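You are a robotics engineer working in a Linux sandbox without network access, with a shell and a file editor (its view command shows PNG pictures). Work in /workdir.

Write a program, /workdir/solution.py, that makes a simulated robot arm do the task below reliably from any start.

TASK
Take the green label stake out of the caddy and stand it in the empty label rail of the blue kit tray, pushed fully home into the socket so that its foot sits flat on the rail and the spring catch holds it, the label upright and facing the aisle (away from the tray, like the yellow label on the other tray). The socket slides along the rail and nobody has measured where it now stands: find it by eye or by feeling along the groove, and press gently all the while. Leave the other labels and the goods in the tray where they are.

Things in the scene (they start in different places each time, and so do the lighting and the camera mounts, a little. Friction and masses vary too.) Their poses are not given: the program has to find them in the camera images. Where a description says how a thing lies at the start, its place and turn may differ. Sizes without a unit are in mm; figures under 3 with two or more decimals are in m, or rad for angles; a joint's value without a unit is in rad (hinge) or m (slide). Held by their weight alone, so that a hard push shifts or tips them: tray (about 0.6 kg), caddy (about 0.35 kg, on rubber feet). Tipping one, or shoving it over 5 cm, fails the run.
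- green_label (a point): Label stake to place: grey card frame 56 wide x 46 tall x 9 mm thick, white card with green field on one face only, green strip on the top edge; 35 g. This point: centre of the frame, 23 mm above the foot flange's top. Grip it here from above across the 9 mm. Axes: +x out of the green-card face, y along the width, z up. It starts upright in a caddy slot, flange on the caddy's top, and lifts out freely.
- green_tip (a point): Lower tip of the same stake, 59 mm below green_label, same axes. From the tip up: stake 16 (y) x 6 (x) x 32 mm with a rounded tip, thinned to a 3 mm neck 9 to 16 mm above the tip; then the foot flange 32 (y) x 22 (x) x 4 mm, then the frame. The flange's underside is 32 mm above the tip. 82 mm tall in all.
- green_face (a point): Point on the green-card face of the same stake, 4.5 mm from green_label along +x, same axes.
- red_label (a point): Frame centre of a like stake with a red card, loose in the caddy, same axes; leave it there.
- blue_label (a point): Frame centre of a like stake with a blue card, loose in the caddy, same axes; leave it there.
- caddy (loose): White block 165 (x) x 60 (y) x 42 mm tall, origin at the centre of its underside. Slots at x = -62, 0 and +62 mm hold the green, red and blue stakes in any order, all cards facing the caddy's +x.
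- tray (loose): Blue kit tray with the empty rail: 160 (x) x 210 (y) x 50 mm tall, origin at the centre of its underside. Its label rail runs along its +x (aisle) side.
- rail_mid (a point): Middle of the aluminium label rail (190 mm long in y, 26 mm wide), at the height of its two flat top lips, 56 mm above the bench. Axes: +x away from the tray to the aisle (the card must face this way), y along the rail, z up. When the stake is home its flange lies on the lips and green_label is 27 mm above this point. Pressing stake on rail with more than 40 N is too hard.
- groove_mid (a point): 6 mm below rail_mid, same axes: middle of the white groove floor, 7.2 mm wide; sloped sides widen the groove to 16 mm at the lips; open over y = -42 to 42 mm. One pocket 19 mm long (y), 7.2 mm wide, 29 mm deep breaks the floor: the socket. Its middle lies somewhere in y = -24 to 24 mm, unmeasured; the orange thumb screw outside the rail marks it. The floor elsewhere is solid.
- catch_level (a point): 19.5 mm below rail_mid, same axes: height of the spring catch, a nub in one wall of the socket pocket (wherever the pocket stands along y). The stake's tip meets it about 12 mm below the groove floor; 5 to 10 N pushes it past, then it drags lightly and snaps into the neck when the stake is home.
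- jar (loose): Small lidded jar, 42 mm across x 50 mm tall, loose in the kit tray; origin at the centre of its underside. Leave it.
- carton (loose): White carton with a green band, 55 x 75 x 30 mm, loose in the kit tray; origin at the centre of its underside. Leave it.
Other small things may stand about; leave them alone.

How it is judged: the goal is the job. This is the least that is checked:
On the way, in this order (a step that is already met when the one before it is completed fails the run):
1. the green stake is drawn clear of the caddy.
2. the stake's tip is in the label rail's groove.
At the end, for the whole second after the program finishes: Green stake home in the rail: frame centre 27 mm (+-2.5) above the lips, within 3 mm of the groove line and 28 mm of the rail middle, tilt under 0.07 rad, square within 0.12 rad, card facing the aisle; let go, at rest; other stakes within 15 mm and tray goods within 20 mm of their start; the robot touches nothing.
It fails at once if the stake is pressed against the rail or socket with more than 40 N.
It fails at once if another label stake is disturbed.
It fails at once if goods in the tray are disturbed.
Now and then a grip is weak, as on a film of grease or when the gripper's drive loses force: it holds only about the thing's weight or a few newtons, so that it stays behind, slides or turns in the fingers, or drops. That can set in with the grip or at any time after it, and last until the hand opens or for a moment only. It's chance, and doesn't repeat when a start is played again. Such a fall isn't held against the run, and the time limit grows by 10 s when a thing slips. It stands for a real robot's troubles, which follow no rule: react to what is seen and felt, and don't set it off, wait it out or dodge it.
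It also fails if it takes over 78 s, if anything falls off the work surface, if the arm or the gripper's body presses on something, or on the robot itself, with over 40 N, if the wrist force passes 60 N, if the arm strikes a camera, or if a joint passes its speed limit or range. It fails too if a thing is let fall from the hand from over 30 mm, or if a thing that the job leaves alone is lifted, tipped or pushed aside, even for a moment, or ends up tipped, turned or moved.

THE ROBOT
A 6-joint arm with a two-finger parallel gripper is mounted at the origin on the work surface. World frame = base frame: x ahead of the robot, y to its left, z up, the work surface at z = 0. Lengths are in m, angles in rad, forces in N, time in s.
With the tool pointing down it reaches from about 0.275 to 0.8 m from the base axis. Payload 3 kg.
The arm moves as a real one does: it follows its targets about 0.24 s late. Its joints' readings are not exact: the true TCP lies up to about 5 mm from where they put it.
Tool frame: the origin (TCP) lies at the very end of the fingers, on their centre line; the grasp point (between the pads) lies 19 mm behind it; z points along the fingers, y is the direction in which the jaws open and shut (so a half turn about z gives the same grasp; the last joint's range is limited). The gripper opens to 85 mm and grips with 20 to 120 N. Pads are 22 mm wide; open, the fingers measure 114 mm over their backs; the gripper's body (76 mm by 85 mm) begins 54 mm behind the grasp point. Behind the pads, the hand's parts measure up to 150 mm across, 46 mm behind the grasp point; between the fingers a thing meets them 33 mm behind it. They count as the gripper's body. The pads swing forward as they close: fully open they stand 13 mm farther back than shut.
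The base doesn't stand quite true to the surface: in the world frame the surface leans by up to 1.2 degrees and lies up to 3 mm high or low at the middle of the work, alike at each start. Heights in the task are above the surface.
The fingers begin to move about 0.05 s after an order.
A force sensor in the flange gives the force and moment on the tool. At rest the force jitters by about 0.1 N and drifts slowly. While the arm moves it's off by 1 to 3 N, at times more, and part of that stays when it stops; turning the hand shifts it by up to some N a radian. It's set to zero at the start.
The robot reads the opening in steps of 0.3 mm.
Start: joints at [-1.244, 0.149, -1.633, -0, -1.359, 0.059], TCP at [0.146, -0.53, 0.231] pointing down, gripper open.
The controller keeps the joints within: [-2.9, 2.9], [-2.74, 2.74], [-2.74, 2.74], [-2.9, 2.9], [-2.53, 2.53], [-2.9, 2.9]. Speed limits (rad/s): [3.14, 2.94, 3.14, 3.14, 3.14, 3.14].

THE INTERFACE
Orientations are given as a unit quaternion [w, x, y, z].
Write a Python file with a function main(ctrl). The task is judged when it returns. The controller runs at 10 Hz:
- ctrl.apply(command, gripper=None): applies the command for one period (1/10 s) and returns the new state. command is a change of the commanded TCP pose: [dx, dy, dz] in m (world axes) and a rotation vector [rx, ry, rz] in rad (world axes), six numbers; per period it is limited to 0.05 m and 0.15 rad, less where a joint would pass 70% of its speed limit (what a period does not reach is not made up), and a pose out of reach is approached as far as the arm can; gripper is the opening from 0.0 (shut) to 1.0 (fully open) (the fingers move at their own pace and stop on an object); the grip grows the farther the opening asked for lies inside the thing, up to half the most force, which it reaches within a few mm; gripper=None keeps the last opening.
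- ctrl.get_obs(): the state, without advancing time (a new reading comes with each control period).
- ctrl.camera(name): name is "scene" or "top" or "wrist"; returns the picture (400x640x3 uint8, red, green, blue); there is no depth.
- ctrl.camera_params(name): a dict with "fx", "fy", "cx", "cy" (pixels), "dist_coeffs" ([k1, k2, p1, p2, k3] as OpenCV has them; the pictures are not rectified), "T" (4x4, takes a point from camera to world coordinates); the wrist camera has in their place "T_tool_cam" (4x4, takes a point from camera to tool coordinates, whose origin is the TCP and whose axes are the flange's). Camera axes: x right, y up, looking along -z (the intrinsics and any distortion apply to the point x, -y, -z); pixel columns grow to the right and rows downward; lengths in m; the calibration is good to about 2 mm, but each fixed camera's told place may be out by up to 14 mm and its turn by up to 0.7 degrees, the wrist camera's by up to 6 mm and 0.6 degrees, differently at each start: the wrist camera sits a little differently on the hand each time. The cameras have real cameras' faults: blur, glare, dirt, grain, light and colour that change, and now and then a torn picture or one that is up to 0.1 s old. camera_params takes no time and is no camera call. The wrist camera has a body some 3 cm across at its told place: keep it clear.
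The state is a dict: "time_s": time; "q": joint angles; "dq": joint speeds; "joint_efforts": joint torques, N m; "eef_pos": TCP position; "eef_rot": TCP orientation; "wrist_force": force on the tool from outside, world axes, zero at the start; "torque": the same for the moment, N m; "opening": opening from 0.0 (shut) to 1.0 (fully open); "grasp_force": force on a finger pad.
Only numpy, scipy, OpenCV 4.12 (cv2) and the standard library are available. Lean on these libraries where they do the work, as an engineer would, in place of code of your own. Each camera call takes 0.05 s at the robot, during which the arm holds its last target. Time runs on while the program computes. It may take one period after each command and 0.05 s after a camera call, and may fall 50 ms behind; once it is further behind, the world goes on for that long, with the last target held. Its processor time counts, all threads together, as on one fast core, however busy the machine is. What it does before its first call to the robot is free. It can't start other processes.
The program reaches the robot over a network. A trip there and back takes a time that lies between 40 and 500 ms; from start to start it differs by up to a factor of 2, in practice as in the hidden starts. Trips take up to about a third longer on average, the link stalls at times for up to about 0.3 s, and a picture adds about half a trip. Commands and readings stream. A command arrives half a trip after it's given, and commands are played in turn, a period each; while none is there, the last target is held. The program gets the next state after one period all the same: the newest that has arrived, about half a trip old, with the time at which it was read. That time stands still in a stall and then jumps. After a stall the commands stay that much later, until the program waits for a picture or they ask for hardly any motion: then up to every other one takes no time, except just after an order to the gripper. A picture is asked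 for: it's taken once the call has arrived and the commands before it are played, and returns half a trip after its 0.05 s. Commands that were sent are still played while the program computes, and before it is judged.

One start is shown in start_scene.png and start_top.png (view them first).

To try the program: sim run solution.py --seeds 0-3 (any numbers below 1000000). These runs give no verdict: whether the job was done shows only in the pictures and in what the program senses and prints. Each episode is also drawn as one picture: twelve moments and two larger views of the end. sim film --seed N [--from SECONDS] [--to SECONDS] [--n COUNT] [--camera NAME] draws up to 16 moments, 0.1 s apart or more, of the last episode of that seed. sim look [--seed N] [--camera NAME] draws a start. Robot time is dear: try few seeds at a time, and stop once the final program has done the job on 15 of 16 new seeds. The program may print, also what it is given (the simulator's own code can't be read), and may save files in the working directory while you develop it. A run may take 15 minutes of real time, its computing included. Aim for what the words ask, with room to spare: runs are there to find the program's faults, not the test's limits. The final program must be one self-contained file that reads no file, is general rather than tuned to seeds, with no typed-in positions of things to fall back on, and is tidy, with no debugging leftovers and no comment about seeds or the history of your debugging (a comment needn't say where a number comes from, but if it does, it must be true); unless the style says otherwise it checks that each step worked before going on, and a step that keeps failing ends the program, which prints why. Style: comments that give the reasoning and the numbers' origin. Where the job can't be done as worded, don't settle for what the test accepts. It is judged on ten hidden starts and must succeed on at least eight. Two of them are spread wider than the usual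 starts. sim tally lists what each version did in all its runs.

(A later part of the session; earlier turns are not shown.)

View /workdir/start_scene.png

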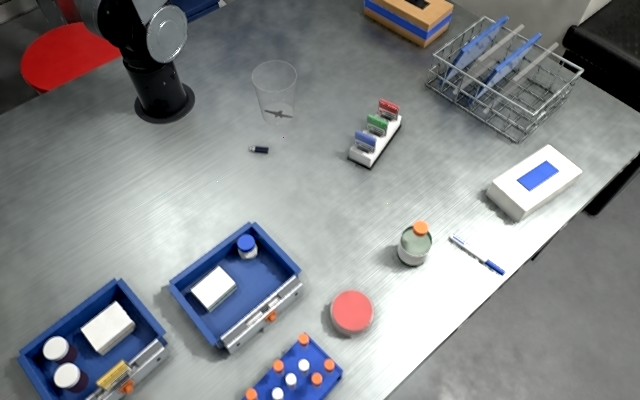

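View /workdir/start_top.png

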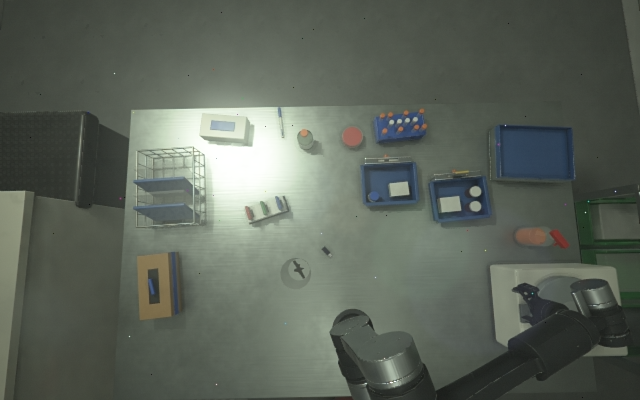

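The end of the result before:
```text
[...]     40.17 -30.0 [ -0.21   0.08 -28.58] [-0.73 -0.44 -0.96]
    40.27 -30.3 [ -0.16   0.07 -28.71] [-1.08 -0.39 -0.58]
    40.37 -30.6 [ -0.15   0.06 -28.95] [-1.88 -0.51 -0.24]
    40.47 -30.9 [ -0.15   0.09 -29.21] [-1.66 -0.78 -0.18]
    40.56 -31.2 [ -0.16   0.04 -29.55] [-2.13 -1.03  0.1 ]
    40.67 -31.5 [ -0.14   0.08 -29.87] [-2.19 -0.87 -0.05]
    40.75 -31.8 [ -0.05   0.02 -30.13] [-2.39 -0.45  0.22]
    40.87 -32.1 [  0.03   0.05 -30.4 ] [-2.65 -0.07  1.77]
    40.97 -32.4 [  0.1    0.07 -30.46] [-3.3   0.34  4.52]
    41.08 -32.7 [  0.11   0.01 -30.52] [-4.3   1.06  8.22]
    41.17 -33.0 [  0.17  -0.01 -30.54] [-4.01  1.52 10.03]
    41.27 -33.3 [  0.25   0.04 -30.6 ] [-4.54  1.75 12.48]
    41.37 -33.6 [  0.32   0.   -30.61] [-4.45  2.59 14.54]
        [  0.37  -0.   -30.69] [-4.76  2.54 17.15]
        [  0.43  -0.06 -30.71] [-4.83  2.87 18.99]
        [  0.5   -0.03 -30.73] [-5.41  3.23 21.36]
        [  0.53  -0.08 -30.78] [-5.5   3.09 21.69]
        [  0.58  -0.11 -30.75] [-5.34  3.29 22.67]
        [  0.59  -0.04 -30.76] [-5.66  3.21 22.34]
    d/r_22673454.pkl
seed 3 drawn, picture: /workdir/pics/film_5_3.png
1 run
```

```bash
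cd /workdir; python3 - <<'E'
import pickle,cv2,numpy as np
D=pickle.load(open('d/r_22673454.pkl','rb'))
ims=[s[1] for s in D['shots'][6:]]
while len(ims)%3: ims.append(ims[0]*0)
cv2.imwrite('m1.png',np.vstack([np.hstack(ims[i:i+3]) for i in range(0,len(ims),3)])[...,::-1])
ims=[cv2.resize(s[1][170:400,225:345],None,fx=3.3,fy=3.3,interpolation=cv2.INTER_CUBIC) for s in D['shots'][8:] if s[0]=='wrist'][:5]
cv2.imwrite('m2.png',np.hstack(ims)[...,::-1])
E
```

View /workdir/m1.png

View /workdir/m2.png

View /workdir/pics/film_5_3.png

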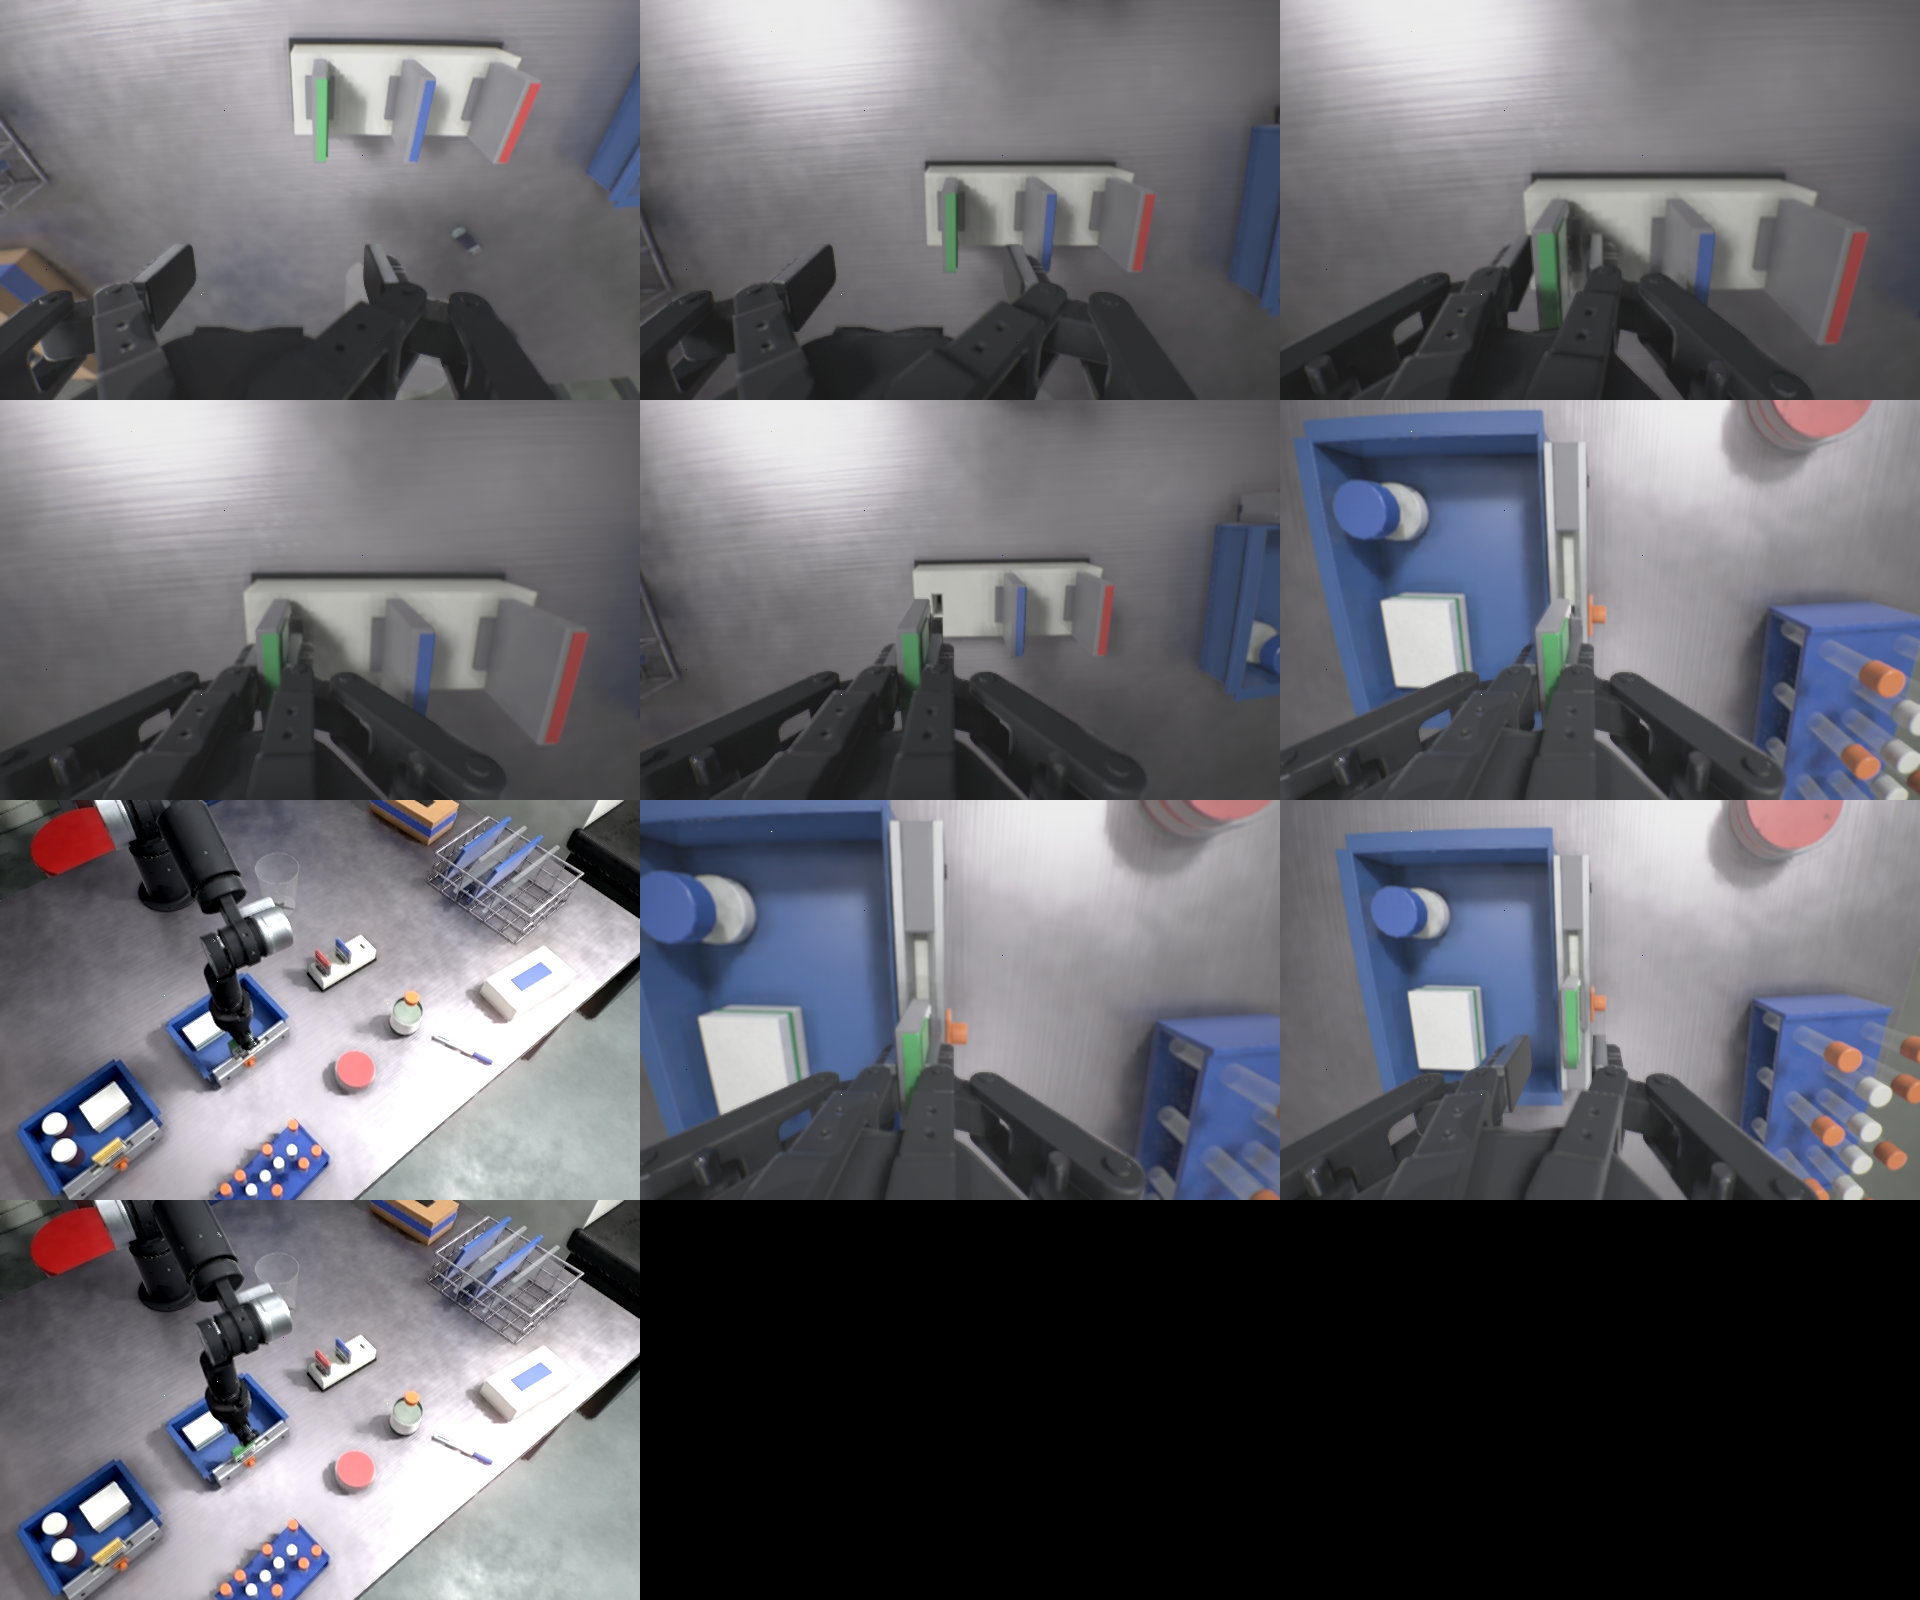

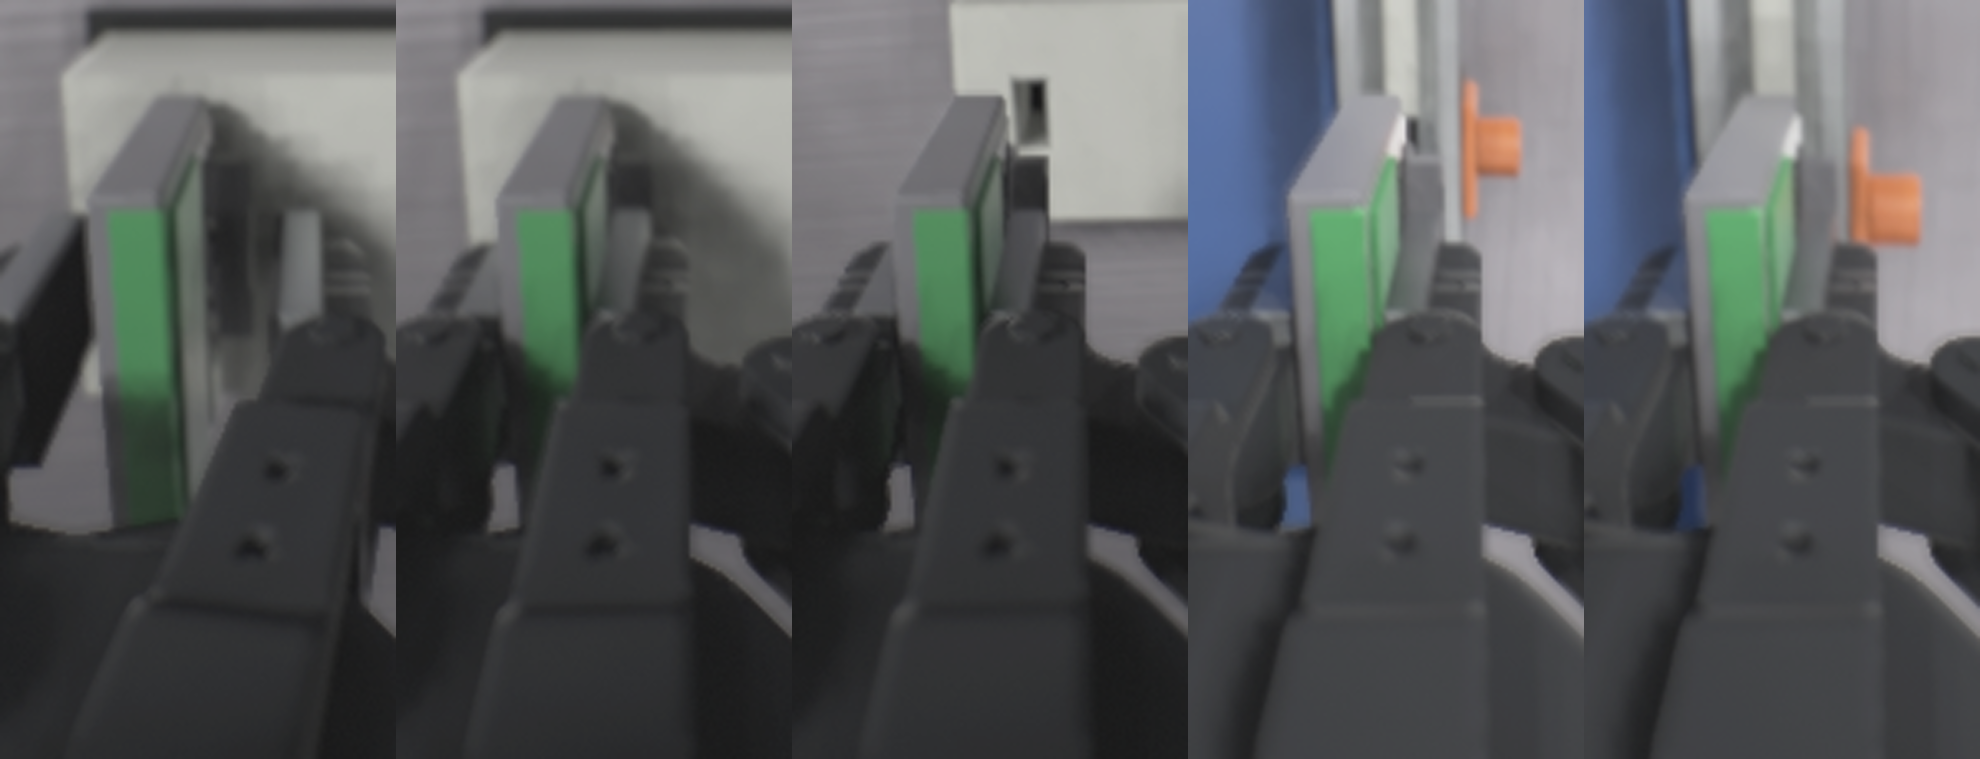

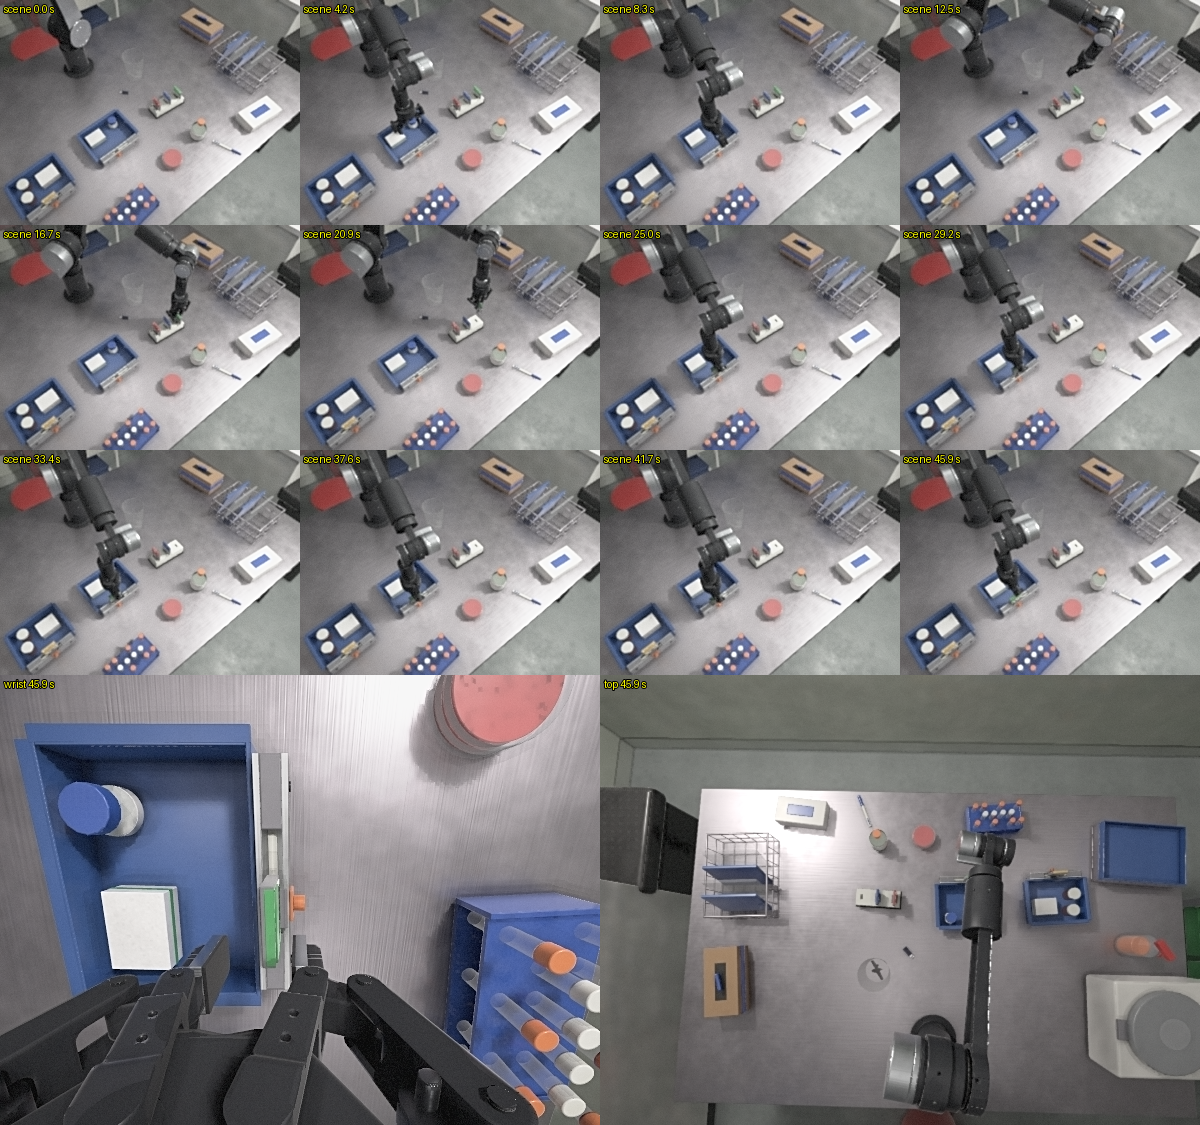

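```bash
cd /workdir; cat > solution.py <<'E'
"""Move the green label stake from its caddy into the socket of the kit tray's rail.

1. The two fixed cameras give rough places (to 1-2 cm) of the caddy and the tray.
2. The wrist camera looks at socket and stake from several sides. One least-squares fit gives
   both poses and the camera's true mount, whose told place is too poor for this socket.
3. The stake is gripped, carried and pressed home under force control. The wrist camera checks
   its seat in the fingers on the way and its seat in the rail at the end.

Frames: "rail" has its origin over the socket's middle at the height of the lips, "stake" at the
middle of the card frame's top edge; the axes are those of the task. Units are m, rad, N and s.
Sizes are from the task text unless marked "measured" (in wrist pictures or force readings).
"""
from collections import namedtuple

import cv2
import numpy as np
from scipy import ndimage
from scipy.optimize import least_squares
from scipy.spatial.transform import Rotation

MM = 1e-3
LIP_HEIGHT = 56 * MM            # above the bench
FLOOR_DEPTH = 6 * MM            # groove floor below the lips
HOME_DEPTH = 32 * MM            # tip below the lips when the flange lies on them
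STAKE_LENGTH = 82 * MM
TOP_IN_CADDY = 92 * MM          # caddy 42 + flange 4 + frame 46
SLOT_PITCH = 62 * MM
STRIP_X = 1.5 * MM              # measured: the strip is 52 x 6 mm, flush with the card's side
STRIP_LENGTH, STRIP_WIDTH = 52 * MM, 6 * MM
FULL_OPENING = 85 * MM
AJAR = 30 * MM / FULL_OPENING   # 10 mm free beside the frame, fingers well clear of the next stake


class Failure(Exception):
    """A step that cannot be completed; the message says why."""


# ---------------------------------------------------------------- geometry

def pose(p=(0, 0, 0), rotvec=(0, 0, 0)):
    T = np.eye(4)
    T[:3, :3] = Rotation.from_rotvec(rotvec).as_matrix()
    T[:3, 3] = p
    return T


def shift(x=0.0, y=0.0, z=0.0):
    return pose((x, y, z))


def turn(yaw):
    return pose(rotvec=(0, 0, yaw))


def pointing_down(p, yaw):
    return pose(p, (0, 0, yaw)) @ pose(rotvec=(np.pi, 0, 0))


def transform(T, points):
    return np.asarray(points, float) @ T[:3, :3].T + T[:3, 3]


def rotvec_of(T):
    return Rotation.from_matrix(T[:3, :3]).as_rotvec()


def yaw_of(T):
    return np.arctan2(T[1, 0], T[0, 0])


def wrap(angle):
    return (angle + np.pi) % (2 * np.pi) - np.pi


inv = np.linalg.inv

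# The TCP in the stake frame: 23 mm down to the grasp point and 19 mm on to the fingers' ends,
# with the jaws across the card. The ends then stand 4 mm above the flange, so a stake that slides
# in a weak grip while it is pressed is soon stopped by its flange and can still be pushed home.
GRASP = pointing_down((0, 0, -42 * MM), np.pi / 2)
TIP = shift(z=-STAKE_LENGTH)


# ---------------------------------------------------------------- pictures

def project(lens, camera, points):
    """Pixels of world points, for a camera pose that looks along -z with y up."""
    c = transform(inv(camera), points)
    depth = np.maximum(-c[..., 2], MM)
    x, y = c[..., 0] / depth, -c[..., 1] / depth
    k1, k2, p1, p2, k3 = lens["dist_coeffs"]
    # Beyond the picture's corners the polynomial would fold far points back into view.
    corner = 1.2 * ((lens["cx"] / lens["fx"]) ** 2 + (lens["cy"] / lens["fy"]) ** 2)
    r2 = np.minimum(x * x + y * y, corner)
    radial = 1 + r2 * (k1 + r2 * (k2 + r2 * k3))
    return np.stack([lens["fx"] * (x * radial + 2 * p1 * x * y + p2 * (r2 + 2 * x * x)) + lens["cx"],
                     lens["fy"] * (y * radial + 2 * p2 * x * y + p1 * (r2 + 2 * y * y)) + lens["cy"]], -1)


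def channel(rgb, name):
    """Log brightness, or the strength of a colour as a ratio, so that exposure hardly matters."""
    r, g, b = np.moveaxis(rgb, -1, 0)
    if name == "light":
        return np.log((r + 2 * g + b) / 4 + 15)
    excess = {"green": lambda: g - np.maximum(r, b),
              "blue": lambda: b - np.maximum(r, g),
              "red": lambda: r - np.maximum(g, b) - np.abs(g - b),
              "yellow": lambda: np.minimum(r, g) - b - np.abs(r - g),
              "orange": lambda: np.minimum(r - g, 2 * (g - b)),
              "warm": lambda: r - b}[name]()
    return excess / (np.maximum(np.maximum(r, g), b) + 20)    # the 20 tames grain in the dark


class View:
    """A picture with its camera pose, read at points given in space."""

    def __init__(self, image, lens, camera, tool=None):
        self.lens, self.camera, self.tool = lens, camera, tool
        image = cv2.medianBlur(image, 3).astype(np.float32)     # removes hot and dead pixels
        # Most of any picture is the grey bench: its tint is the light's, and is divided out.
        few = image[::8, ::8].reshape(-1, 3) + 1
        tint = few / few.mean(1, keepdims=True)
        grey = (np.ptp(tint, axis=1) < 0.3) & (few.min(1) > 40) & (few.max(1) < 240)
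        self.image = image / np.median(tint[grey], axis=0) if grey.sum() > 200 else image

    def pixels(self, points):
        return project(self.lens, self.camera, points)

    def sample(self, points, name):
        uv = self.pixels(points).astype(np.float32)
        return channel(cv2.remap(self.image, uv, None, cv2.INTER_LINEAR), name)

    def patch(self, T, xs, ys, z, name):
        """The picture redrawn on the plane at height z of frame T; rows are xs, columns ys."""
        x, y = np.meshgrid(xs, ys, indexing="ij")
        return self.sample(transform(T, np.dstack([x, y, np.full(x.shape, z)])), name)


# ---------------------------------------------------------------- rough search, fixed cameras

CELL = 4 * MM                                   # about one pixel of the top camera
MAP_X = np.arange(0.15, 0.85, CELL)             # the map covers the arm's reach ahead of it
MAP_Y = np.arange(-0.70, 0.70, CELL)


def colour_map(views, name, z, low, high):
    """Plan of the bench at height z: 0 where the colour is under low, 1 where it is over high."""
    maps = [v.patch(np.eye(4), MAP_X, MAP_Y, z, name) for v in views]
    return np.mean([np.clip((m - low) / (high - low), 0, 1) for m in maps], axis=0)


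def map_at(m, xy):
    cells = (xy - [MAP_X[0], MAP_Y[0]]) / CELL
    return ndimage.map_coordinates(m, np.moveaxis(cells, -1, 0), order=1)


def map_peaks(m, spacing, count):
    """The highest local maxima, as (cell, place)."""
    i, j = np.nonzero((m == ndimage.maximum_filter(m, round(spacing / CELL))) & (m > 0))
    return [((i[k], j[k]), np.array([MAP_X[i[k]], MAP_Y[j[k]]])) for k in np.argsort(-m[i, j])[:count]]


def find_stakes(views):
    """A green, a red and a blue spot in a row, one slot apart.

    Returns the green stake's frame (its facing still unknown) and the others' places, or None.
    """
    spots = {}
    for name in ("green", "red", "blue"):
        m = colour_map(views, name, TOP_IN_CADDY - 8 * MM, 0.04, 0.3)
        # A band-pass of a label's size drops large coloured things such as the trays.
        spots[name] = np.maximum(cv2.GaussianBlur(m, (0, 0), 2.5) - cv2.GaussianBlur(m, (0, 0), 7), 0)
    yaws = np.radians(np.arange(0, 360, 3))
    pitch = SLOT_PITCH * np.c_[np.cos(yaws), np.sin(yaws)]
    best, found = 0.02, None
    for cell, green in map_peaks(spots["green"], 30 * MM, 8):
        for red, blue in ((1, 2), (2, 1), (1, -1)):
            score = np.cbrt(spots["green"][cell] * map_at(spots["red"], green + red * pitch)
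                            * map_at(spots["blue"], green + blue * pitch))
            k = score.argmax()
            if score[k] > best:
                best = score[k]
                found = (pose((*green, TOP_IN_CADDY), (0, 0, yaws[k])),
                         {"red": green + red * pitch[k], "blue": green + blue * pitch[k]})
    return found


def find_rail(views):
    """The blue 160 x 210 mm rim with an orange screw beside it and no yellow label; or None."""
    blue = colour_map(views, "blue", 50 * MM, 0.06, 0.18).astype(np.float32)
    yellow = colour_map(views, "yellow", 95 * MM, 0.08, 0.2)
    orange = colour_map(views, "orange", 40 * MM, 0.1, 0.25)
    span = np.arange(-42, 43) * CELL
    grid = np.dstack(np.meshgrid(span, span, indexing="ij"))
    yaws = np.radians(np.arange(0, 180, 5))
    scores = []
    for yaw in yaws:
        outside = (np.abs(grid @ turn(yaw)[:2, :2]) - [78 * MM, 105 * MM]).max(-1)
        rim, around = (outside > -20 * MM) & (outside < 0), (outside > 4 * MM) & (outside < 24 * MM)
        scores.append(cv2.filter2D(blue, -1, rim / rim.sum() - around / around.sum(),
                                   borderType=cv2.BORDER_CONSTANT))
    scores = np.array(scores)
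    beside = np.dstack(np.meshgrid(np.arange(70, 135, 4), np.arange(-60, 61, 4))) * MM
    best, found = 0.0, None
    for (i, j), centre in map_peaks(scores.max(0), 120 * MM, 5):
        fit = scores[:, i, j]
        for yaw in yaws[fit.argmax()] + np.array([0, np.pi]):
            area = centre + beside @ turn(yaw)[:2, :2].T
            # In cells, the screw covers about 15 and the other tray's label about 50 (measured).
            score = fit.max() ** 2 * min(map_at(orange, area).sum(), 4) / (4 + map_at(yellow, area).sum())
            if fit.max() > 0.3 and score > best:
                # The rail's middle lies half a tray (80 mm) and half a rail (13 mm) from the centre.
                best, found = score, pose((*centre, LIP_HEIGHT), (0, 0, yaw)) @ shift(x=93 * MM)
    return found


# ---------------------------------------------------------------- fine measurement, wrist camera

# A bar is a band of known width across one axis (0: x, 1: y) of a body, lighter or more coloured
# (sign +1) or darker (-1) than its surroundings. Blur and glare move both its edges alike, so
# its middle is found to about 0.1 mm.
Bar = namedtuple("Bar", "centre axis width length channel sign")
# A mark says: this point of the body is seen on the line through this pixel, across this normal.
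Mark = namedtuple("Mark", "point pixel normal")


def mark_at(view, T, point, seen, along):
    pixel, other = view.pixels(transform(T, [seen, seen + along * MM]))
    du, dv = (other - pixel) / np.linalg.norm(other - pixel)
    return Mark(np.asarray(point), pixel, np.array([-dv, du]))


def find_bar(view, T, bar, reach):
    """Look for the bar within reach of where the body pose T puts it; a Mark or None."""
    step, slack, margin = 0.2 * MM, 6, 8        # slack: steps that an edge may be off its width
    across, along = np.eye(3)[bar.axis], np.eye(3)[1 - bar.axis]
    half, play = round(bar.width / 2 / step), round(reach / step)
    middle = half + play + slack + margin
    s = np.arange(-middle, middle + 1) * step
    points = bar.centre + s[:, None, None] * across + np.linspace(-0.5, 0.5, 7)[:, None] * bar.length * along
    profile = view.sample(transform(T, points), bar.channel).mean(1)
    slope = bar.sign * ndimage.gaussian_filter1d(profile, 2.5, order=1) * MM / step
    rise, fall = (np.maximum(ndimage.maximum_filter1d(d, slack + 1), 0) for d in (slope, -slope))
    centres = np.arange(middle - play, middle + play + 1)
    score = np.sqrt(rise[centres - half] * fall[centres + half])
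    if score.max() < 0.02:                      # real bars show 0.04 to 0.3 per mm (measured)
        return None
    centre, edges = centres[score.argmax()], []
    for i, d in ((centre - half, slope), (centre + half, -slope)):
        i += d[i - slack:i + slack + 1].argmax() - slack
        weight = np.maximum(d[i - 5:i + 6] - 0.6 * d[i], 0)
        edges.append(weight @ s[i - 5:i + 6] / weight.sum())
    return mark_at(view, T, bar.centre, bar.centre + across * np.mean(edges), along)


def mark_errors(lens, camera, T, marks):
    points, pixels, normals = map(np.array, zip(*marks))
    return ((project(lens, camera, transform(T, points)) - pixels) * normals).sum(1)


def fit_bars(view, T, bars):
    """Slide and turn T in its plane onto the bars; (pose, marks), or None if they do not fit."""
    def placed(v):
        return T @ pose((v[0] * MM, v[1] * MM, 0), (0, 0, v[2] / 100))

    for reach in (3 * MM, 1.5 * MM):
        found = [(bar, mark) for bar in bars if (mark := find_bar(view, T, bar, reach))]
        if len(found) < len(bars) / 2 or len({bar.axis for bar, _ in found}) < 2:
            return None
        marks = [mark for _, mark in found]
        fit = least_squares(lambda v: np.r_[mark_errors(view.lens, view.camera, placed(v), marks), v / 50],
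                            np.zeros(3), loss="cauchy")
        T = placed(fit.x)
    return (T, marks) if np.median(np.abs(fit.fun[:-3])) < 0.6 else None


def see_rail(view, guess):
    """Measure the rail, starting from a guess good to about 4 cm and 12 degrees."""
    # Across the rail: the tray's blue ends sharply at the rail's inner edge.
    xs, ys = np.arange(-45, 46) * MM, np.arange(-70, 71) * MM
    best, T = 0.015, None
    for yaw in np.radians(np.arange(-12, 12.1, 1.5)):
        blue = np.clip(view.patch(guess @ turn(yaw), xs, ys[10:-10:2], 0, "blue"), 0.03, 0.2).mean(1)
        drop = -ndimage.gaussian_filter1d(blue, 1, order=1)
        if drop.max() > best:
            best, T = drop.max(), guess @ turn(yaw) @ shift(x=xs[drop.argmax()] + 13 * MM)
    if T is None:
        return None
    # Along the rail: the screw's knob (measured: 14 mm across, 23 mm out, 16 mm down).
    orange = np.clip(view.patch(T, np.arange(18, 29) * MM, ys, -16 * MM, "orange") - 0.06, 0, 0.15)
    orange = ndimage.gaussian_filter1d(orange.mean(0), 4)
    if orange.max() < 0.01:
        return None
    T = T @ shift(y=ys[orange.argmax()])
    # The rail's middle is that of the white floor, which is lighter than the slopes beside it.
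    floor = view.patch(T, np.arange(-2, 3) * MM, ys, -FLOOR_DEPTH, "light").mean(0)
    slopes = view.patch(T, np.array([-6, 6]) * MM, ys, -FLOOR_DEPTH / 2, "light").mean(0)
    white = np.where(np.abs(ys) < 10.5 * MM, 0.1, np.clip(floor - slopes, 0, 0.15))
    allowed = np.abs(ys) < 24.5 * MM
    mid = ys[allowed][np.convolve(white, np.ones(81), "same")[allowed].argmax()]
    bars = [Bar(np.array([0, y, -FLOOR_DEPTH]), 0, 7.2 * MM, 8 * MM, "light", 1)
            for y in mid + np.arange(-33, 34, 11) * MM if abs(y) > 14 * MM]
    # Beyond the groove a darker filler lies between the lips: a long base for the rail's yaw.
    bars += [Bar(np.array([0, mid + y * MM, 0]), 0, 16 * MM, 10 * MM, "light", -1)
             for y in (-82, -68, -54, 54, 68, 82)]
    bars += [Bar(np.array([0, 0, -FLOOR_DEPTH]), 1, 19 * MM, 4 * MM, "light", -1),
             Bar(np.array([23, 0, -16]) * MM, 1, 14 * MM, 4 * MM, "warm", 1)]
    return fit_bars(view, T, bars)


def see_stake(view, guess, flange=True):
    """Measure a standing stake by its strip, from a guess good to about 25 mm and 18 degrees."""
    xs, ys = np.arange(-32, 33) * MM, np.arange(-60, 61) * MM
    strip = np.zeros((15, 61), np.float32)
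    strip[4:11, 4:57] = 1
    strip = strip / strip.sum() - (1 - strip) / (1 - strip).sum()
    best, T = 0.03, None
    for yaw in np.radians(np.arange(-18, 18.1, 3)):
        green = np.clip(view.patch(guess @ turn(yaw), xs, ys, 0, "green"), 0, 0.3).astype(np.float32)
        _, score, _, (j, i) = cv2.minMaxLoc(cv2.matchTemplate(green, strip, cv2.TM_CCORR))
        if score > best:
            best, T = score, guess @ turn(yaw) @ shift(xs[i + 7] - STRIP_X, ys[j + 30])
    if T is None:
        return None
    bars = [Bar(np.array([STRIP_X, y * MM, 0]), 0, STRIP_WIDTH, 8 * MM, "green", 1)
            for y in (-20, -10, 0, 10, 20)]
    bars += [Bar(np.array([STRIP_X + x * MM, 0, 0]), 1, STRIP_LENGTH, 1.5 * MM, "green", 1) for x in (-1, 1)]
    # Seen from straight above, the dark flange on the white caddy shows the stake's lean.
    if flange and abs(transform(inv(T), view.camera[:3, 3])[1]) < 25 * MM:
        bars += [Bar(np.array([x, 0, -46]) * MM, 1, 32 * MM, 2 * MM, "light", -1) for x in (-8.5, 8.5)]
    return fit_bars(view, T, bars)


def cards_face_x(view, stake, rough, others):
    """Whether the cards face +x of the stake frame, from a view straight above the green stake.

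    That view shows one face of each neighbour: a card with its coloured field, or a grey back.
    """
    y, z = np.meshgrid(np.arange(-16, 17, 4) * MM, np.arange(-20, -5, 2) * MM)
    vote = 0.0
    for name, place in others.items():
        slots = np.round((place - rough[:2, 3]) @ stake[:2, 0] / SLOT_PITCH)
        side = -np.sign(slots)
        face = np.dstack([np.full(y.shape, slots * SLOT_PITCH + side * 4.5 * MM), y, z])
        colour = np.median(view.sample(transform(stake, face), name))
        vote += side * np.clip(colour - 0.06, -0.06, 0.1)
    return vote > 0


def adjust(lens, mount, bodies, sights, mount_doubt):
    """Bundle adjustment of the camera mount and the body poses to sights (name, tool, marks).

    Turning the hand between views shows the mount's sideways error, tilting it the error in
    height. Every unknown is scaled by how far it may be off, which also serves as its prior.
    """
    names = list(bodies)
    body_doubt = [50 * MM, 50 * MM, 15 * MM, 0.015, 0.015, 0.5]     # the bench leans up to 0.02
    doubt = np.r_[mount_doubt, np.tile(body_doubt, len(names)),
                  np.full(2 * len(sights), 0.2 * MM)]               # the arm's play in each view

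    def unpack(x):
        x = x * doubt
        steps = [pose(v[:3], v[3:]) for v in x[:6 + 6 * len(names)].reshape(-1, 6)]
        return (mount @ steps[0], {n: bodies[n] @ step for n, step in zip(names, steps[1:])},
                x[6 + 6 * len(names):].reshape(-1, 2))

    def errors(x):
        M, poses, play = unpack(x)
        e = np.concatenate([mark_errors(lens, shift(*xy) @ tool @ M, poses[name], marks)
                            for (name, tool, marks), xy in zip(sights, play)]) / 0.3    # pixel noise
        return np.r_[e / (1 + (e / 2) ** 2) ** 0.25, x]             # a stray mark pulls only weakly

    return unpack(least_squares(errors, np.zeros(len(doubt)), ftol=1e-4, max_nfev=25).x)[:2]


#HELD

# ---------------------------------------------------------------- the arm

class Arm:
    """Keeps the commanded TCP pose, since the controller takes only changes of it."""

    def __init__(self, ctrl):
        self.ctrl = ctrl
        self.obs = ctrl.get_obs()
        self.target = self.tool
        self.lens = ctrl.camera_params("wrist")
        self.mount = np.array(self.lens["T_tool_cam"])

    @property
    def tool(self):
        return pose(self.obs["eef_pos"], Rotation.from_quat(self.obs["eef_rot"], scalar_first=True).as_rotvec())

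    @property
    def opening(self):
        return self.obs["opening"] * FULL_OPENING

    def say(self, text):
        print(f"{self.obs['time_s']:5.1f} s  {text}")

    def step(self, target=None, gripper=None):
        target = self.target if target is None else target
        change = np.r_[target[:3, 3] - self.target[:3, 3], rotvec_of(target @ inv(self.target))]
        self.obs, self.target = self.ctrl.apply(change, gripper), target

    def move(self, goal, speed=0.35, gripper=None, hop=0.0, stop=None):
        """Move smoothly along a line, arched by hop. Returns False if stop() ended the move."""
        start = self.target
        travel = goal[:3, 3] - start[:3, 3]
        # The last joint is at mid-range with the tool's x pointing away from the base. Counting
        # the yaw from there turns the hand the way round that stays within the joint's range.
        bearings = [np.arctan2(T[1, 3], T[0, 3]) for T in (start, goal)]
        swing = np.diff([b + wrap(yaw_of(T) - b) for T, b in zip((start, goal), bearings)])[0]
        tilt = rotvec_of(inv(start) @ turn(-swing) @ goal)
        # The S-curve peaks at 1.5 times its mean speed; 1.35 rad/s is under the controller's cap.
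        seconds = 1.5 * max((np.linalg.norm(travel) + 2 * hop) / speed,
                            np.hypot(swing, 1.5 * np.linalg.norm(tilt)) / 1.35, 0.25)
        for u in np.linspace(0, 1, int(np.ceil(10 * seconds)) + 1)[1:]:
            u = u * u * (3 - 2 * u)
            target = turn(u * swing) @ start @ pose(rotvec=u * tilt)
            target[:3, 3] = start[:3, 3] + u * travel + [0, 0, hop * np.sin(np.pi * u)]
            self.step(target, gripper)
            if stop and stop():
                return False
        return True

    def settle(self):
        """Wait for the arm, which lags its target, to come to rest there."""
        for i in range(25):
            self.step()
            miss = np.linalg.norm(self.obs["eef_pos"] - self.target[:3, 3])
            if i >= 2 and np.abs(self.obs["dq"]).max() < 0.02 and miss < 3 * MM:
                return
        # At rest elsewhere, the controller has cut a command short: count from where the arm is.
        self.target = self.tool

    def go(self, goal, **how):
        for _ in range(2):
            self.move(goal, **how)
            self.settle()
            if np.linalg.norm(self.obs["eef_pos"] - goal[:3, 3]) < 3 * MM:
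                return
            how["hop"] = 0.0
        raise Failure(f"the arm does not reach {goal[:3, 3].round(3)}")

    def set_jaws(self, opening):
        """Open or shut the jaws and wait until they stand still."""
        readings = []
        for _ in range(15):
            self.step(gripper=opening)
            readings.append(self.opening)
            if len(readings) >= 6 and np.ptp(readings[-3:]) < 0.4 * MM:
                return

    def look(self):
        image = self.ctrl.camera("wrist")
        self.obs = self.ctrl.get_obs()
        return View(image, self.lens, self.tool @ self.mount, self.tool)

    def look_fixed(self):
        views = []
        for name in ("scene", "top"):
            lens = self.ctrl.camera_params(name)
            views.append(View(self.ctrl.camera(name), lens, np.array(lens["T"])))
        return views

    def eye_over(self, body, yaw, distance, pitch=0.0):
        """The tool pose that has the camera at a distance from the body, back along the tool's z."""
        eye = pointing_down(body[:3, 3], yaw) @ pose(rotvec=(0, pitch, 0)) @ shift(z=-distance)
        return eye @ pose(-self.mount[:3, 3])


#JOB
E
cat > held.py <<'E'
def see_held(view, mount):
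    """Where the strip's near end lies in the pads' plane: (x, z) in the tool frame, or None."""
    ys = np.arange(-8, 11, 0.25) * MM
    xs = np.arange(45, 0, -0.25) * MM
    hand = View.__new__(View); hand.image, hand.lens, hand.camera = view.image, view.lens, mount
    g = hand.patch(np.eye(4), xs, ys, -42 * MM, "green")
    on = g > 0.5 * np.percentile(g, 95)
    width = on.sum(1)
    rows = np.nonzero(width > 16)[0]
    if not len(rows) or np.percentile(g, 95) < 0.06:
        return None
    i = rows[0]
    j = np.median(on[i + 4:i + 24].argmax(1))
    return np.array([xs[i], ys[int(j)]]) / MM

E
cat > job.py <<'E'
# ---------------------------------------------------------------- the job

class Job:
    def __init__(self, ctrl):
        self.arm = Arm(ctrl)
        self.rail = self.stake = None
        self.held = None            # the stake's pose in the tool frame while it is gripped

    # ------------------------------------------------------------ seeing

    def sight(self, see, guess, tool, **how):
        """Go to a tool pose and measure a body, with new pictures if one is spoilt; or None."""
        self.arm.go(tool, **how)
        for _ in range(3):
            view = self.arm.look()
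            if found := see(view, guess):
                return (*found, view)
        return None

    def survey(self):
        """Find rail and stake, and calibrate the wrist camera on the same pictures."""
        arm = self.arm
        for _ in range(4):
            views = arm.look_fixed()
            rail, stakes = find_rail(views), find_stakes(views)
            if rail is not None and stakes:
                break
        else:
            raise Failure("the fixed cameras do not show the " + ("caddy" if stakes is None else "kit tray"))
        rough, others = stakes
        bodies, sights = {"rail": rail, "stake": rough}, []

        def measure(name, see, tool, **how):
            found = self.sight(see, bodies[name], tool, **how)
            if found is None:
                raise Failure(f"the wrist camera does not make out the {name}")
            bodies[name], marks, view = found
            sights.append((name, view.tool, marks))
            return view

        # The camera is 143 mm behind the TCP, so these distances keep the fingers 4 cm or more
        # above the thing looked at; the hop clears whatever stands between the two places.
        measure("rail", see_rail, arm.eye_over(rail, yaw_of(rail), 0.21), hop=0.03)
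        yaw = yaw_of(bodies["rail"]) + np.pi / 2
        measure("rail", see_rail, arm.eye_over(bodies["rail"], yaw, 0.19))
        measure("rail", see_rail, pointing_down(bodies["rail"][:3, 3] + [0, 0, 0.075], yaw))

        # Of the two equal grasps, take the one with the last joint nearer to mid-range.
        bearing = np.arctan2(rough[1, 3], rough[0, 3])
        yaw = bearing + wrap(2 * (yaw_of(rough) + np.pi / 2 - bearing)) / 2
        view = measure("stake", see_stake, arm.eye_over(rough, yaw, 0.19), hop=0.04)
        if not cards_face_x(view, bodies["stake"], rough, others):
            bodies["stake"] = bodies["stake"] @ shift(x=2 * STRIP_X) @ turn(np.pi)
            sights.pop()
            measure("stake", see_stake, arm.target)
        flipped = np.cos(yaw_of(bodies["stake"] @ GRASP) - yaw) < 0
        self.grasp = GRASP @ turn(np.pi * flipped)
        yaw = yaw_of(bodies["stake"] @ self.grasp)
        measure("stake", see_stake, arm.eye_over(bodies["stake"], yaw, 0.185, pitch=-0.4))
        measure("stake", see_stake, self.slant_view(bodies["stake"]))

        arm.mount, bodies = adjust(arm.lens, arm.mount, bodies, sights, [4 * MM] * 3 + [0.007] * 3)
        self.rail, self.stake = bodies["rail"], bodies["stake"]
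        arm.say(f"socket at {self.rail[:3, 3].round(4)}, yaw {yaw_of(self.rail):.3f}; "
                f"stake at {self.stake[:3, 3].round(4)}, yaw {yaw_of(self.stake):.3f}")

    def slant_view(self, stake):
        """Fingers 25 mm above the stake, the camera in its plane: only the strip shows green."""
        return stake @ shift(z=67 * MM) @ self.grasp @ shift(y=-self.arm.mount[1, 3])

    def find_standing(self, guess):
        """The pose of the stake if it stands near the guess, from two views; else None."""
        arm, sights = self.arm, []
        for tool in (self.slant_view(guess), arm.eye_over(guess, yaw_of(guess @ self.grasp), 0.18)):
            found = self.sight(lambda view, T: see_stake(view, T, flange=False), guess, tool)
            if found is None:
                return None
            sights.append(("stake", found[2].tool, found[1]))
        return adjust(arm.lens, arm.mount, {"stake": guess}, sights, [1e-6] * 6)[1]["stake"]

    # ------------------------------------------------------------ handling

    def tip_in(self, frame):
        return (inv(frame) @ self.arm.tool @ self.held @ TIP)[:3, 3]

    def tool_for_tip(self, frame, tip):
        """The tool pose that holds the stake square to the frame, with its tip at a point of it."""
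        return frame @ pose(tip) @ inv(TIP) @ inv(self.held)

    def lost(self):
        return self.arm.opening < 5 * MM

    def grip(self):
        arm = self.arm
        arm.go(self.stake @ shift(z=52 * MM) @ self.grasp, gripper=AJAR)
        arm.go(self.stake @ self.grasp, speed=0.1)
        for _ in range(3):
            arm.set_jaws(0.0)
            # On the 9 mm frame the jaws read 8.4 mm and 60 N (measured).
            if 6 * MM < arm.opening < 11 * MM and arm.obs["grasp_force"] > 30:
                self.held = inv(self.grasp)
                return
            arm.say(f"poor grip: {arm.opening / MM:.1f} mm, {arm.obs['grasp_force']:.0f} N")
            arm.set_jaws(AJAR)
        raise Failure("the jaws do not get a firm grip on the stake")

    def check_hold(self):
        self.arm.say(f"held {see_held(self.arm.look(), self.arm.mount)} {self.arm.opening/MM:.1f} {self.arm.obs['grasp_force']:.1f}")

    def press(self, frame, tip, force, deepest):
        """Lower the tip from a point of the frame until it bears the force; returns its height.

        The arm yields about 1 mm per 10 N (measured) and its readings come some 0.4 s after the
        command. So the target never leads the measured pose by more than the force calls for:
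        however late the readings are, the push then stays far below the 40 N allowed.
        """
        arm, tip = self.arm, np.array(tip, float)
        start = tip.copy()
        lead = (1.1 + force / 10) * MM          # 0.6 mm of it is taken up by the joints' friction
        heights = []
        for _ in range(200):
            f = frame[:3, :3].T @ (arm.obs["wrist_force"] - self.force_zero)
            height = self.tip_in(frame)[2]
            heights.append(height)
            stuck = len(heights) > 5 and heights[-6] - height < 0.25 * MM
            if (stuck and f[2] > 0.8 * force) or (len(heights) > 20 and heights[-20] - height < 0.25 * MM) \
                    or height < deepest or self.lost():
                break
            tip[2] = max(tip[2] - np.clip(0.05 * (force - f[2]), -0.5, 0.6) * MM, height - lead)
            # Give way to side forces beyond the sensor's error, so the slopes centre the stake.
            tip[:2] += 0.04 * MM * (f[:2] - np.clip(f[:2], -2, 2))
            tip[:2] = start[:2] + np.clip(tip[:2] - start[:2], -4 * MM, 4 * MM)
            arm.step(self.tool_for_tip(frame, tip))
        arm.say(f"pressed to {height / MM:.1f} mm with {f.round(1)} N, tip {(tip / MM).round(1)}")
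        return height

    def zero_force(self):
        readings = []
        for _ in range(3):
            self.arm.step()
            readings.append(self.arm.obs["wrist_force"])
        self.force_zero = np.mean(readings, axis=0)

    def run(self):
        arm = self.arm
        self.survey()
        self.grip()
        self.check_hold()
        arm.move(shift(z=42 * MM) @ arm.target, speed=0.1)
        arm.step(); arm.step()
        self.check_hold()
        arm.move(shift(z=63 * MM) @ arm.target, speed=0.2)
        arm.move(self.tool_for_tip(self.rail, (0, 0, 55 * MM)), stop=self.lost)
        self.check_hold()
        if self.lost():
            arm.move(shift(z=0.1) @ arm.target); arm.settle(); arm.look(); arm.look_fixed()
            raise Failure("lost")
        arm.go(self.tool_for_tip(self.rail, (0, 0, 2 * MM)), speed=0.12)
        self.check_hold()
        self.zero_force()
        self.press(self.rail, (0, 0, 2 * MM), 15, -40 * MM)
        self.check_hold()
        arm.move(shift(z=1.5 * MM) @ arm.target)
        arm.set_jaws(AJAR)
        arm.move(shift(z=55 * MM) @ arm.target, speed=0.15)
        home = self.rail @ shift(z=STAKE_LENGTH - HOME_DEPTH)
        stake = self.find_standing(home)
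        off = inv(home) @ stake
        arm.say(f"stake off home by {(off[:3, 3] / MM).round(1)} mm, {rotvec_of(off).round(3)} rad")


def main(ctrl):
    job = Job(ctrl)
    try:
        job.run()
    except Failure as failure:
        job.arm.say(f"stopped: {failure}")
E
mv solution.py head.py
cat > build.sh <<'E'
python3 - <<'P'
s=open('head.py').read().replace('#HELD\n',open('held.py').read()).replace('#JOB\n',open('job.py').read())
open('solution.py','w').write(s)
open('dev.py','w').write(s+open('rec.py').read())
P
E
sed -i 's/pose(Rot.from_quat(o\[.eef_rot.\],scalar_first=True).as_matrix(),o\[.eef_pos.\])/pose(o["eef_pos"],Rotation.from_quat(o["eef_rot"],scalar_first=True).as_rotvec())/' rec.py
sh build.sh; sim run dev.py --seeds 4-9
```

```text
seed 4: ran (39.06 s, 0.36 s of it while the program computed)
  peaks (forces smoothed over 0.04 s; joint_speed as a share of its limit): {'wrist_N': 17.67, 'joint_speed': 0.44}
  printed:
     15.4 s  socket at [ 0.6225 -0.2087  0.0621], yaw -0.257; stake at [0.5909 0.3415 0.0928], yaw -1.189
     18.7 s  held [26.5  -0.25] 8.4 59.8
     19.8 s  held [26.5  -0.25] 8.4 59.0
     22.9 s  held [26.5  -0.25] 8.4 59.0
     24.4 s  held [26.5 -0.5] 8.4 59.0
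     33.1 s  pressed to -30.7 mm with [-4.5  0.2 16.9] N, tip [ -0.3   0.  -33.2]
     33.4 s  held [26.5  -0.25] 8.4 61.5
     37.6 s  stake off home by [ 2.6 -0.3  0.1] mm, [ 0.001 -0.001  0.006] rad
    d/r_22703033.pkl
seed 5: ran (37.84 s, 0.37 s of it while the program computed)
  peaks (forces smoothed over 0.04 s; joint_speed as a share of its limit): {'wrist_N': 23.29, 'joint_speed': 0.57}
  printed:
     15.6 s  socket at [ 0.5309 -0.065   0.0595], yaw -0.133; stake at [0.4892 0.3526 0.092 ], yaw -1.660
     18.8 s  held [26.75 -0.75] 8.4 59.5
     19.9 s  held [26.75 -0.75] 8.4 58.6
     22.4 s  held [26.75 -0.75] 8.4 58.8
     23.8 s  held [27.   -0.75] 8.4 58.8
     31.9 s  pressed to -30.6 mm with [-4.4  2.1 23.4] N, tip [ -0.2   0.  -32.3]
     32.1 s  held [27.   -0.75] 8.4 62.0
     36.4 s  stake off home by [ 1.4 -1.  -4.3] mm, [-0.    -0.    -0.003] rad
    d/r_22702946.pkl
seed 6: ran (39.91 s, 0.41 s of it while the program computed)
  peaks (forces smoothed over 0.04 s; joint_speed as a share of its limit): {'wrist_N': 16.85, 'joint_speed': 0.48}
  printed:
     15.8 s  socket at [ 0.6901 -0.163   0.0594], yaw -0.079; stake at [0.5621 0.4429 0.0905], yaw -1.929
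     19.2 s  held [26.25  0.25] 8.4 59.9
     20.4 s  held [26.5   0.25] 8.4 59.3
     23.8 s  held [26.5   0.25] 8.4 59.3
     25.2 s  held [26.5   0.25] 8.4 59.3
     33.9 s  pressed to -29.8 mm with [-3.7  1.7 16.3] N, tip [ -0.2   0.  -32.4]
     34.2 s  held [26.5   0.25] 8.4 61.7
     38.5 s  stake off home by [ 3.9 -0.8 -1.3] mm, [ 0.002  0.001 -0.012] rad
    d/r_22703220.pkl
seed 7: stopped at 35.53 s: the program stopped with an error, or used up its computing time (35.53 s, 0.31 s of it while the program computed)
  peaks (forces smoothed over 0.04 s; joint_speed as a share of its limit): {'wrist_N': 15.35, 'joint_speed': 0.48}
  printed:
    Traceback (most recent call last):
      File "/workdir/dev.py", line 679, in main
        try: _main(r)
             ~~~~~^^^
      File "/workdir/dev.py", line 661, in main
        job.run()
        ~~~~~~~^^
      File "/workdir/dev.py", line 654, in run
        off = inv(home) @ stake
              ~~~~~~~~~~^~~~~~~
    ValueError: matmul: Input operand 1 does not have enough dimensions (has 0, gufunc core with signature (n?,k),(k,m?)->(n?,m?) requires 1)
     15.2 s  socket at [ 0.6779 -0.1762  0.0602], yaw -0.172; stake at [0.4002 0.2129 0.0935], yaw -1.612
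     18.3 s  held [26.75 -1.25] 8.4 59.6
     19.4 s  held [26.75 -1.25] 8.4 58.7
     22.2 s  held [26.75 -1.25] 8.4 58.7
     23.7 s  held [26.75 -1.25] 8.4 58.7
     32.1 s  pressed to -30.6 mm with [-4.4  0.2 15.9] N, tip [ -0.2   0.  -33.2]
     32.3 s  held [26.75 -1.25] 8.4 60.8
    d/r_22702980.pkl
seed 8: ran (38.97 s, 0.42 s of it while the program computed)
  peaks (forces smoothed over 0.04 s; joint_speed as a share of its limit): {'wrist_N': 15.76, 'joint_speed': 0.5}
  printed:
     16.1 s  socket at [ 0.6878 -0.1134  0.0606], yaw 0.173; stake at [0.4356 0.3244 0.0934], yaw -1.365
     19.4 s  held [26.25 -0.5 ] 8.4 59.6
     20.5 s  held [27.25  0.  ] 8.1 63.5
     23.6 s  held [27.25  0.  ] 8.1 63.5
     25.0 s  held [27.25 -0.25] 8.1 63.5
     33.3 s  pressed to -28.0 mm with [-2.7  0.5 15.5] N, tip [ -0.1   0.  -30.4]
     33.6 s  held [27.25 -0.25] 8.1 65.8
     37.5 s  stake off home by [  2.1  -0.3 -55.5] mm, [ 0.     0.    -0.004] rad
    d/r_22706636.pkl
seed 9: ran (37.57 s, 0.37 s of it while the program computed)
  peaks (forces smoothed over 0.04 s; joint_speed as a share of its limit): {'wrist_N': 20.13, 'joint_speed': 0.55}
  printed:
     15.0 s  socket at [ 0.5917 -0.0978  0.0582], yaw 0.161; stake at [0.4406 0.1821 0.0938], yaw -2.125
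     18.1 s  held [25.25 -0.5 ] 8.4 59.5
     19.2 s  held [25.5 -0.5] 8.4 58.9
     22.5 s  held [25.75 -0.75] 8.4 58.9
     23.9 s  held [25.75 -0.75] 8.4 58.9
     32.0 s  pressed to -29.5 mm with [-4.1  4.6 19.9] N, tip [ -0.1   0.3 -31.7]
     32.3 s  held [25.75 -0.75] 8.4 61.7
     36.1 s  stake off home by [ 1.  -1.2 -0. ] mm, [-0.    -0.001 -0.005] rad
    d/r_22706512.pkl
seed 4 drawn, picture: /workdir/pics/film_11_4.png
seed 5 drawn, picture: /workdir/pics/film_11_5.png
seed 6 drawn, picture: /workdir/pics/film_11_6.png
seed 7 drawn, picture: /workdir/pics/film_11_7.png
seed 8 drawn, picture: /workdir/pics/film_11_8.png
seed 9 drawn, picture: /workdir/pics/film_11_9.png
6 run
```

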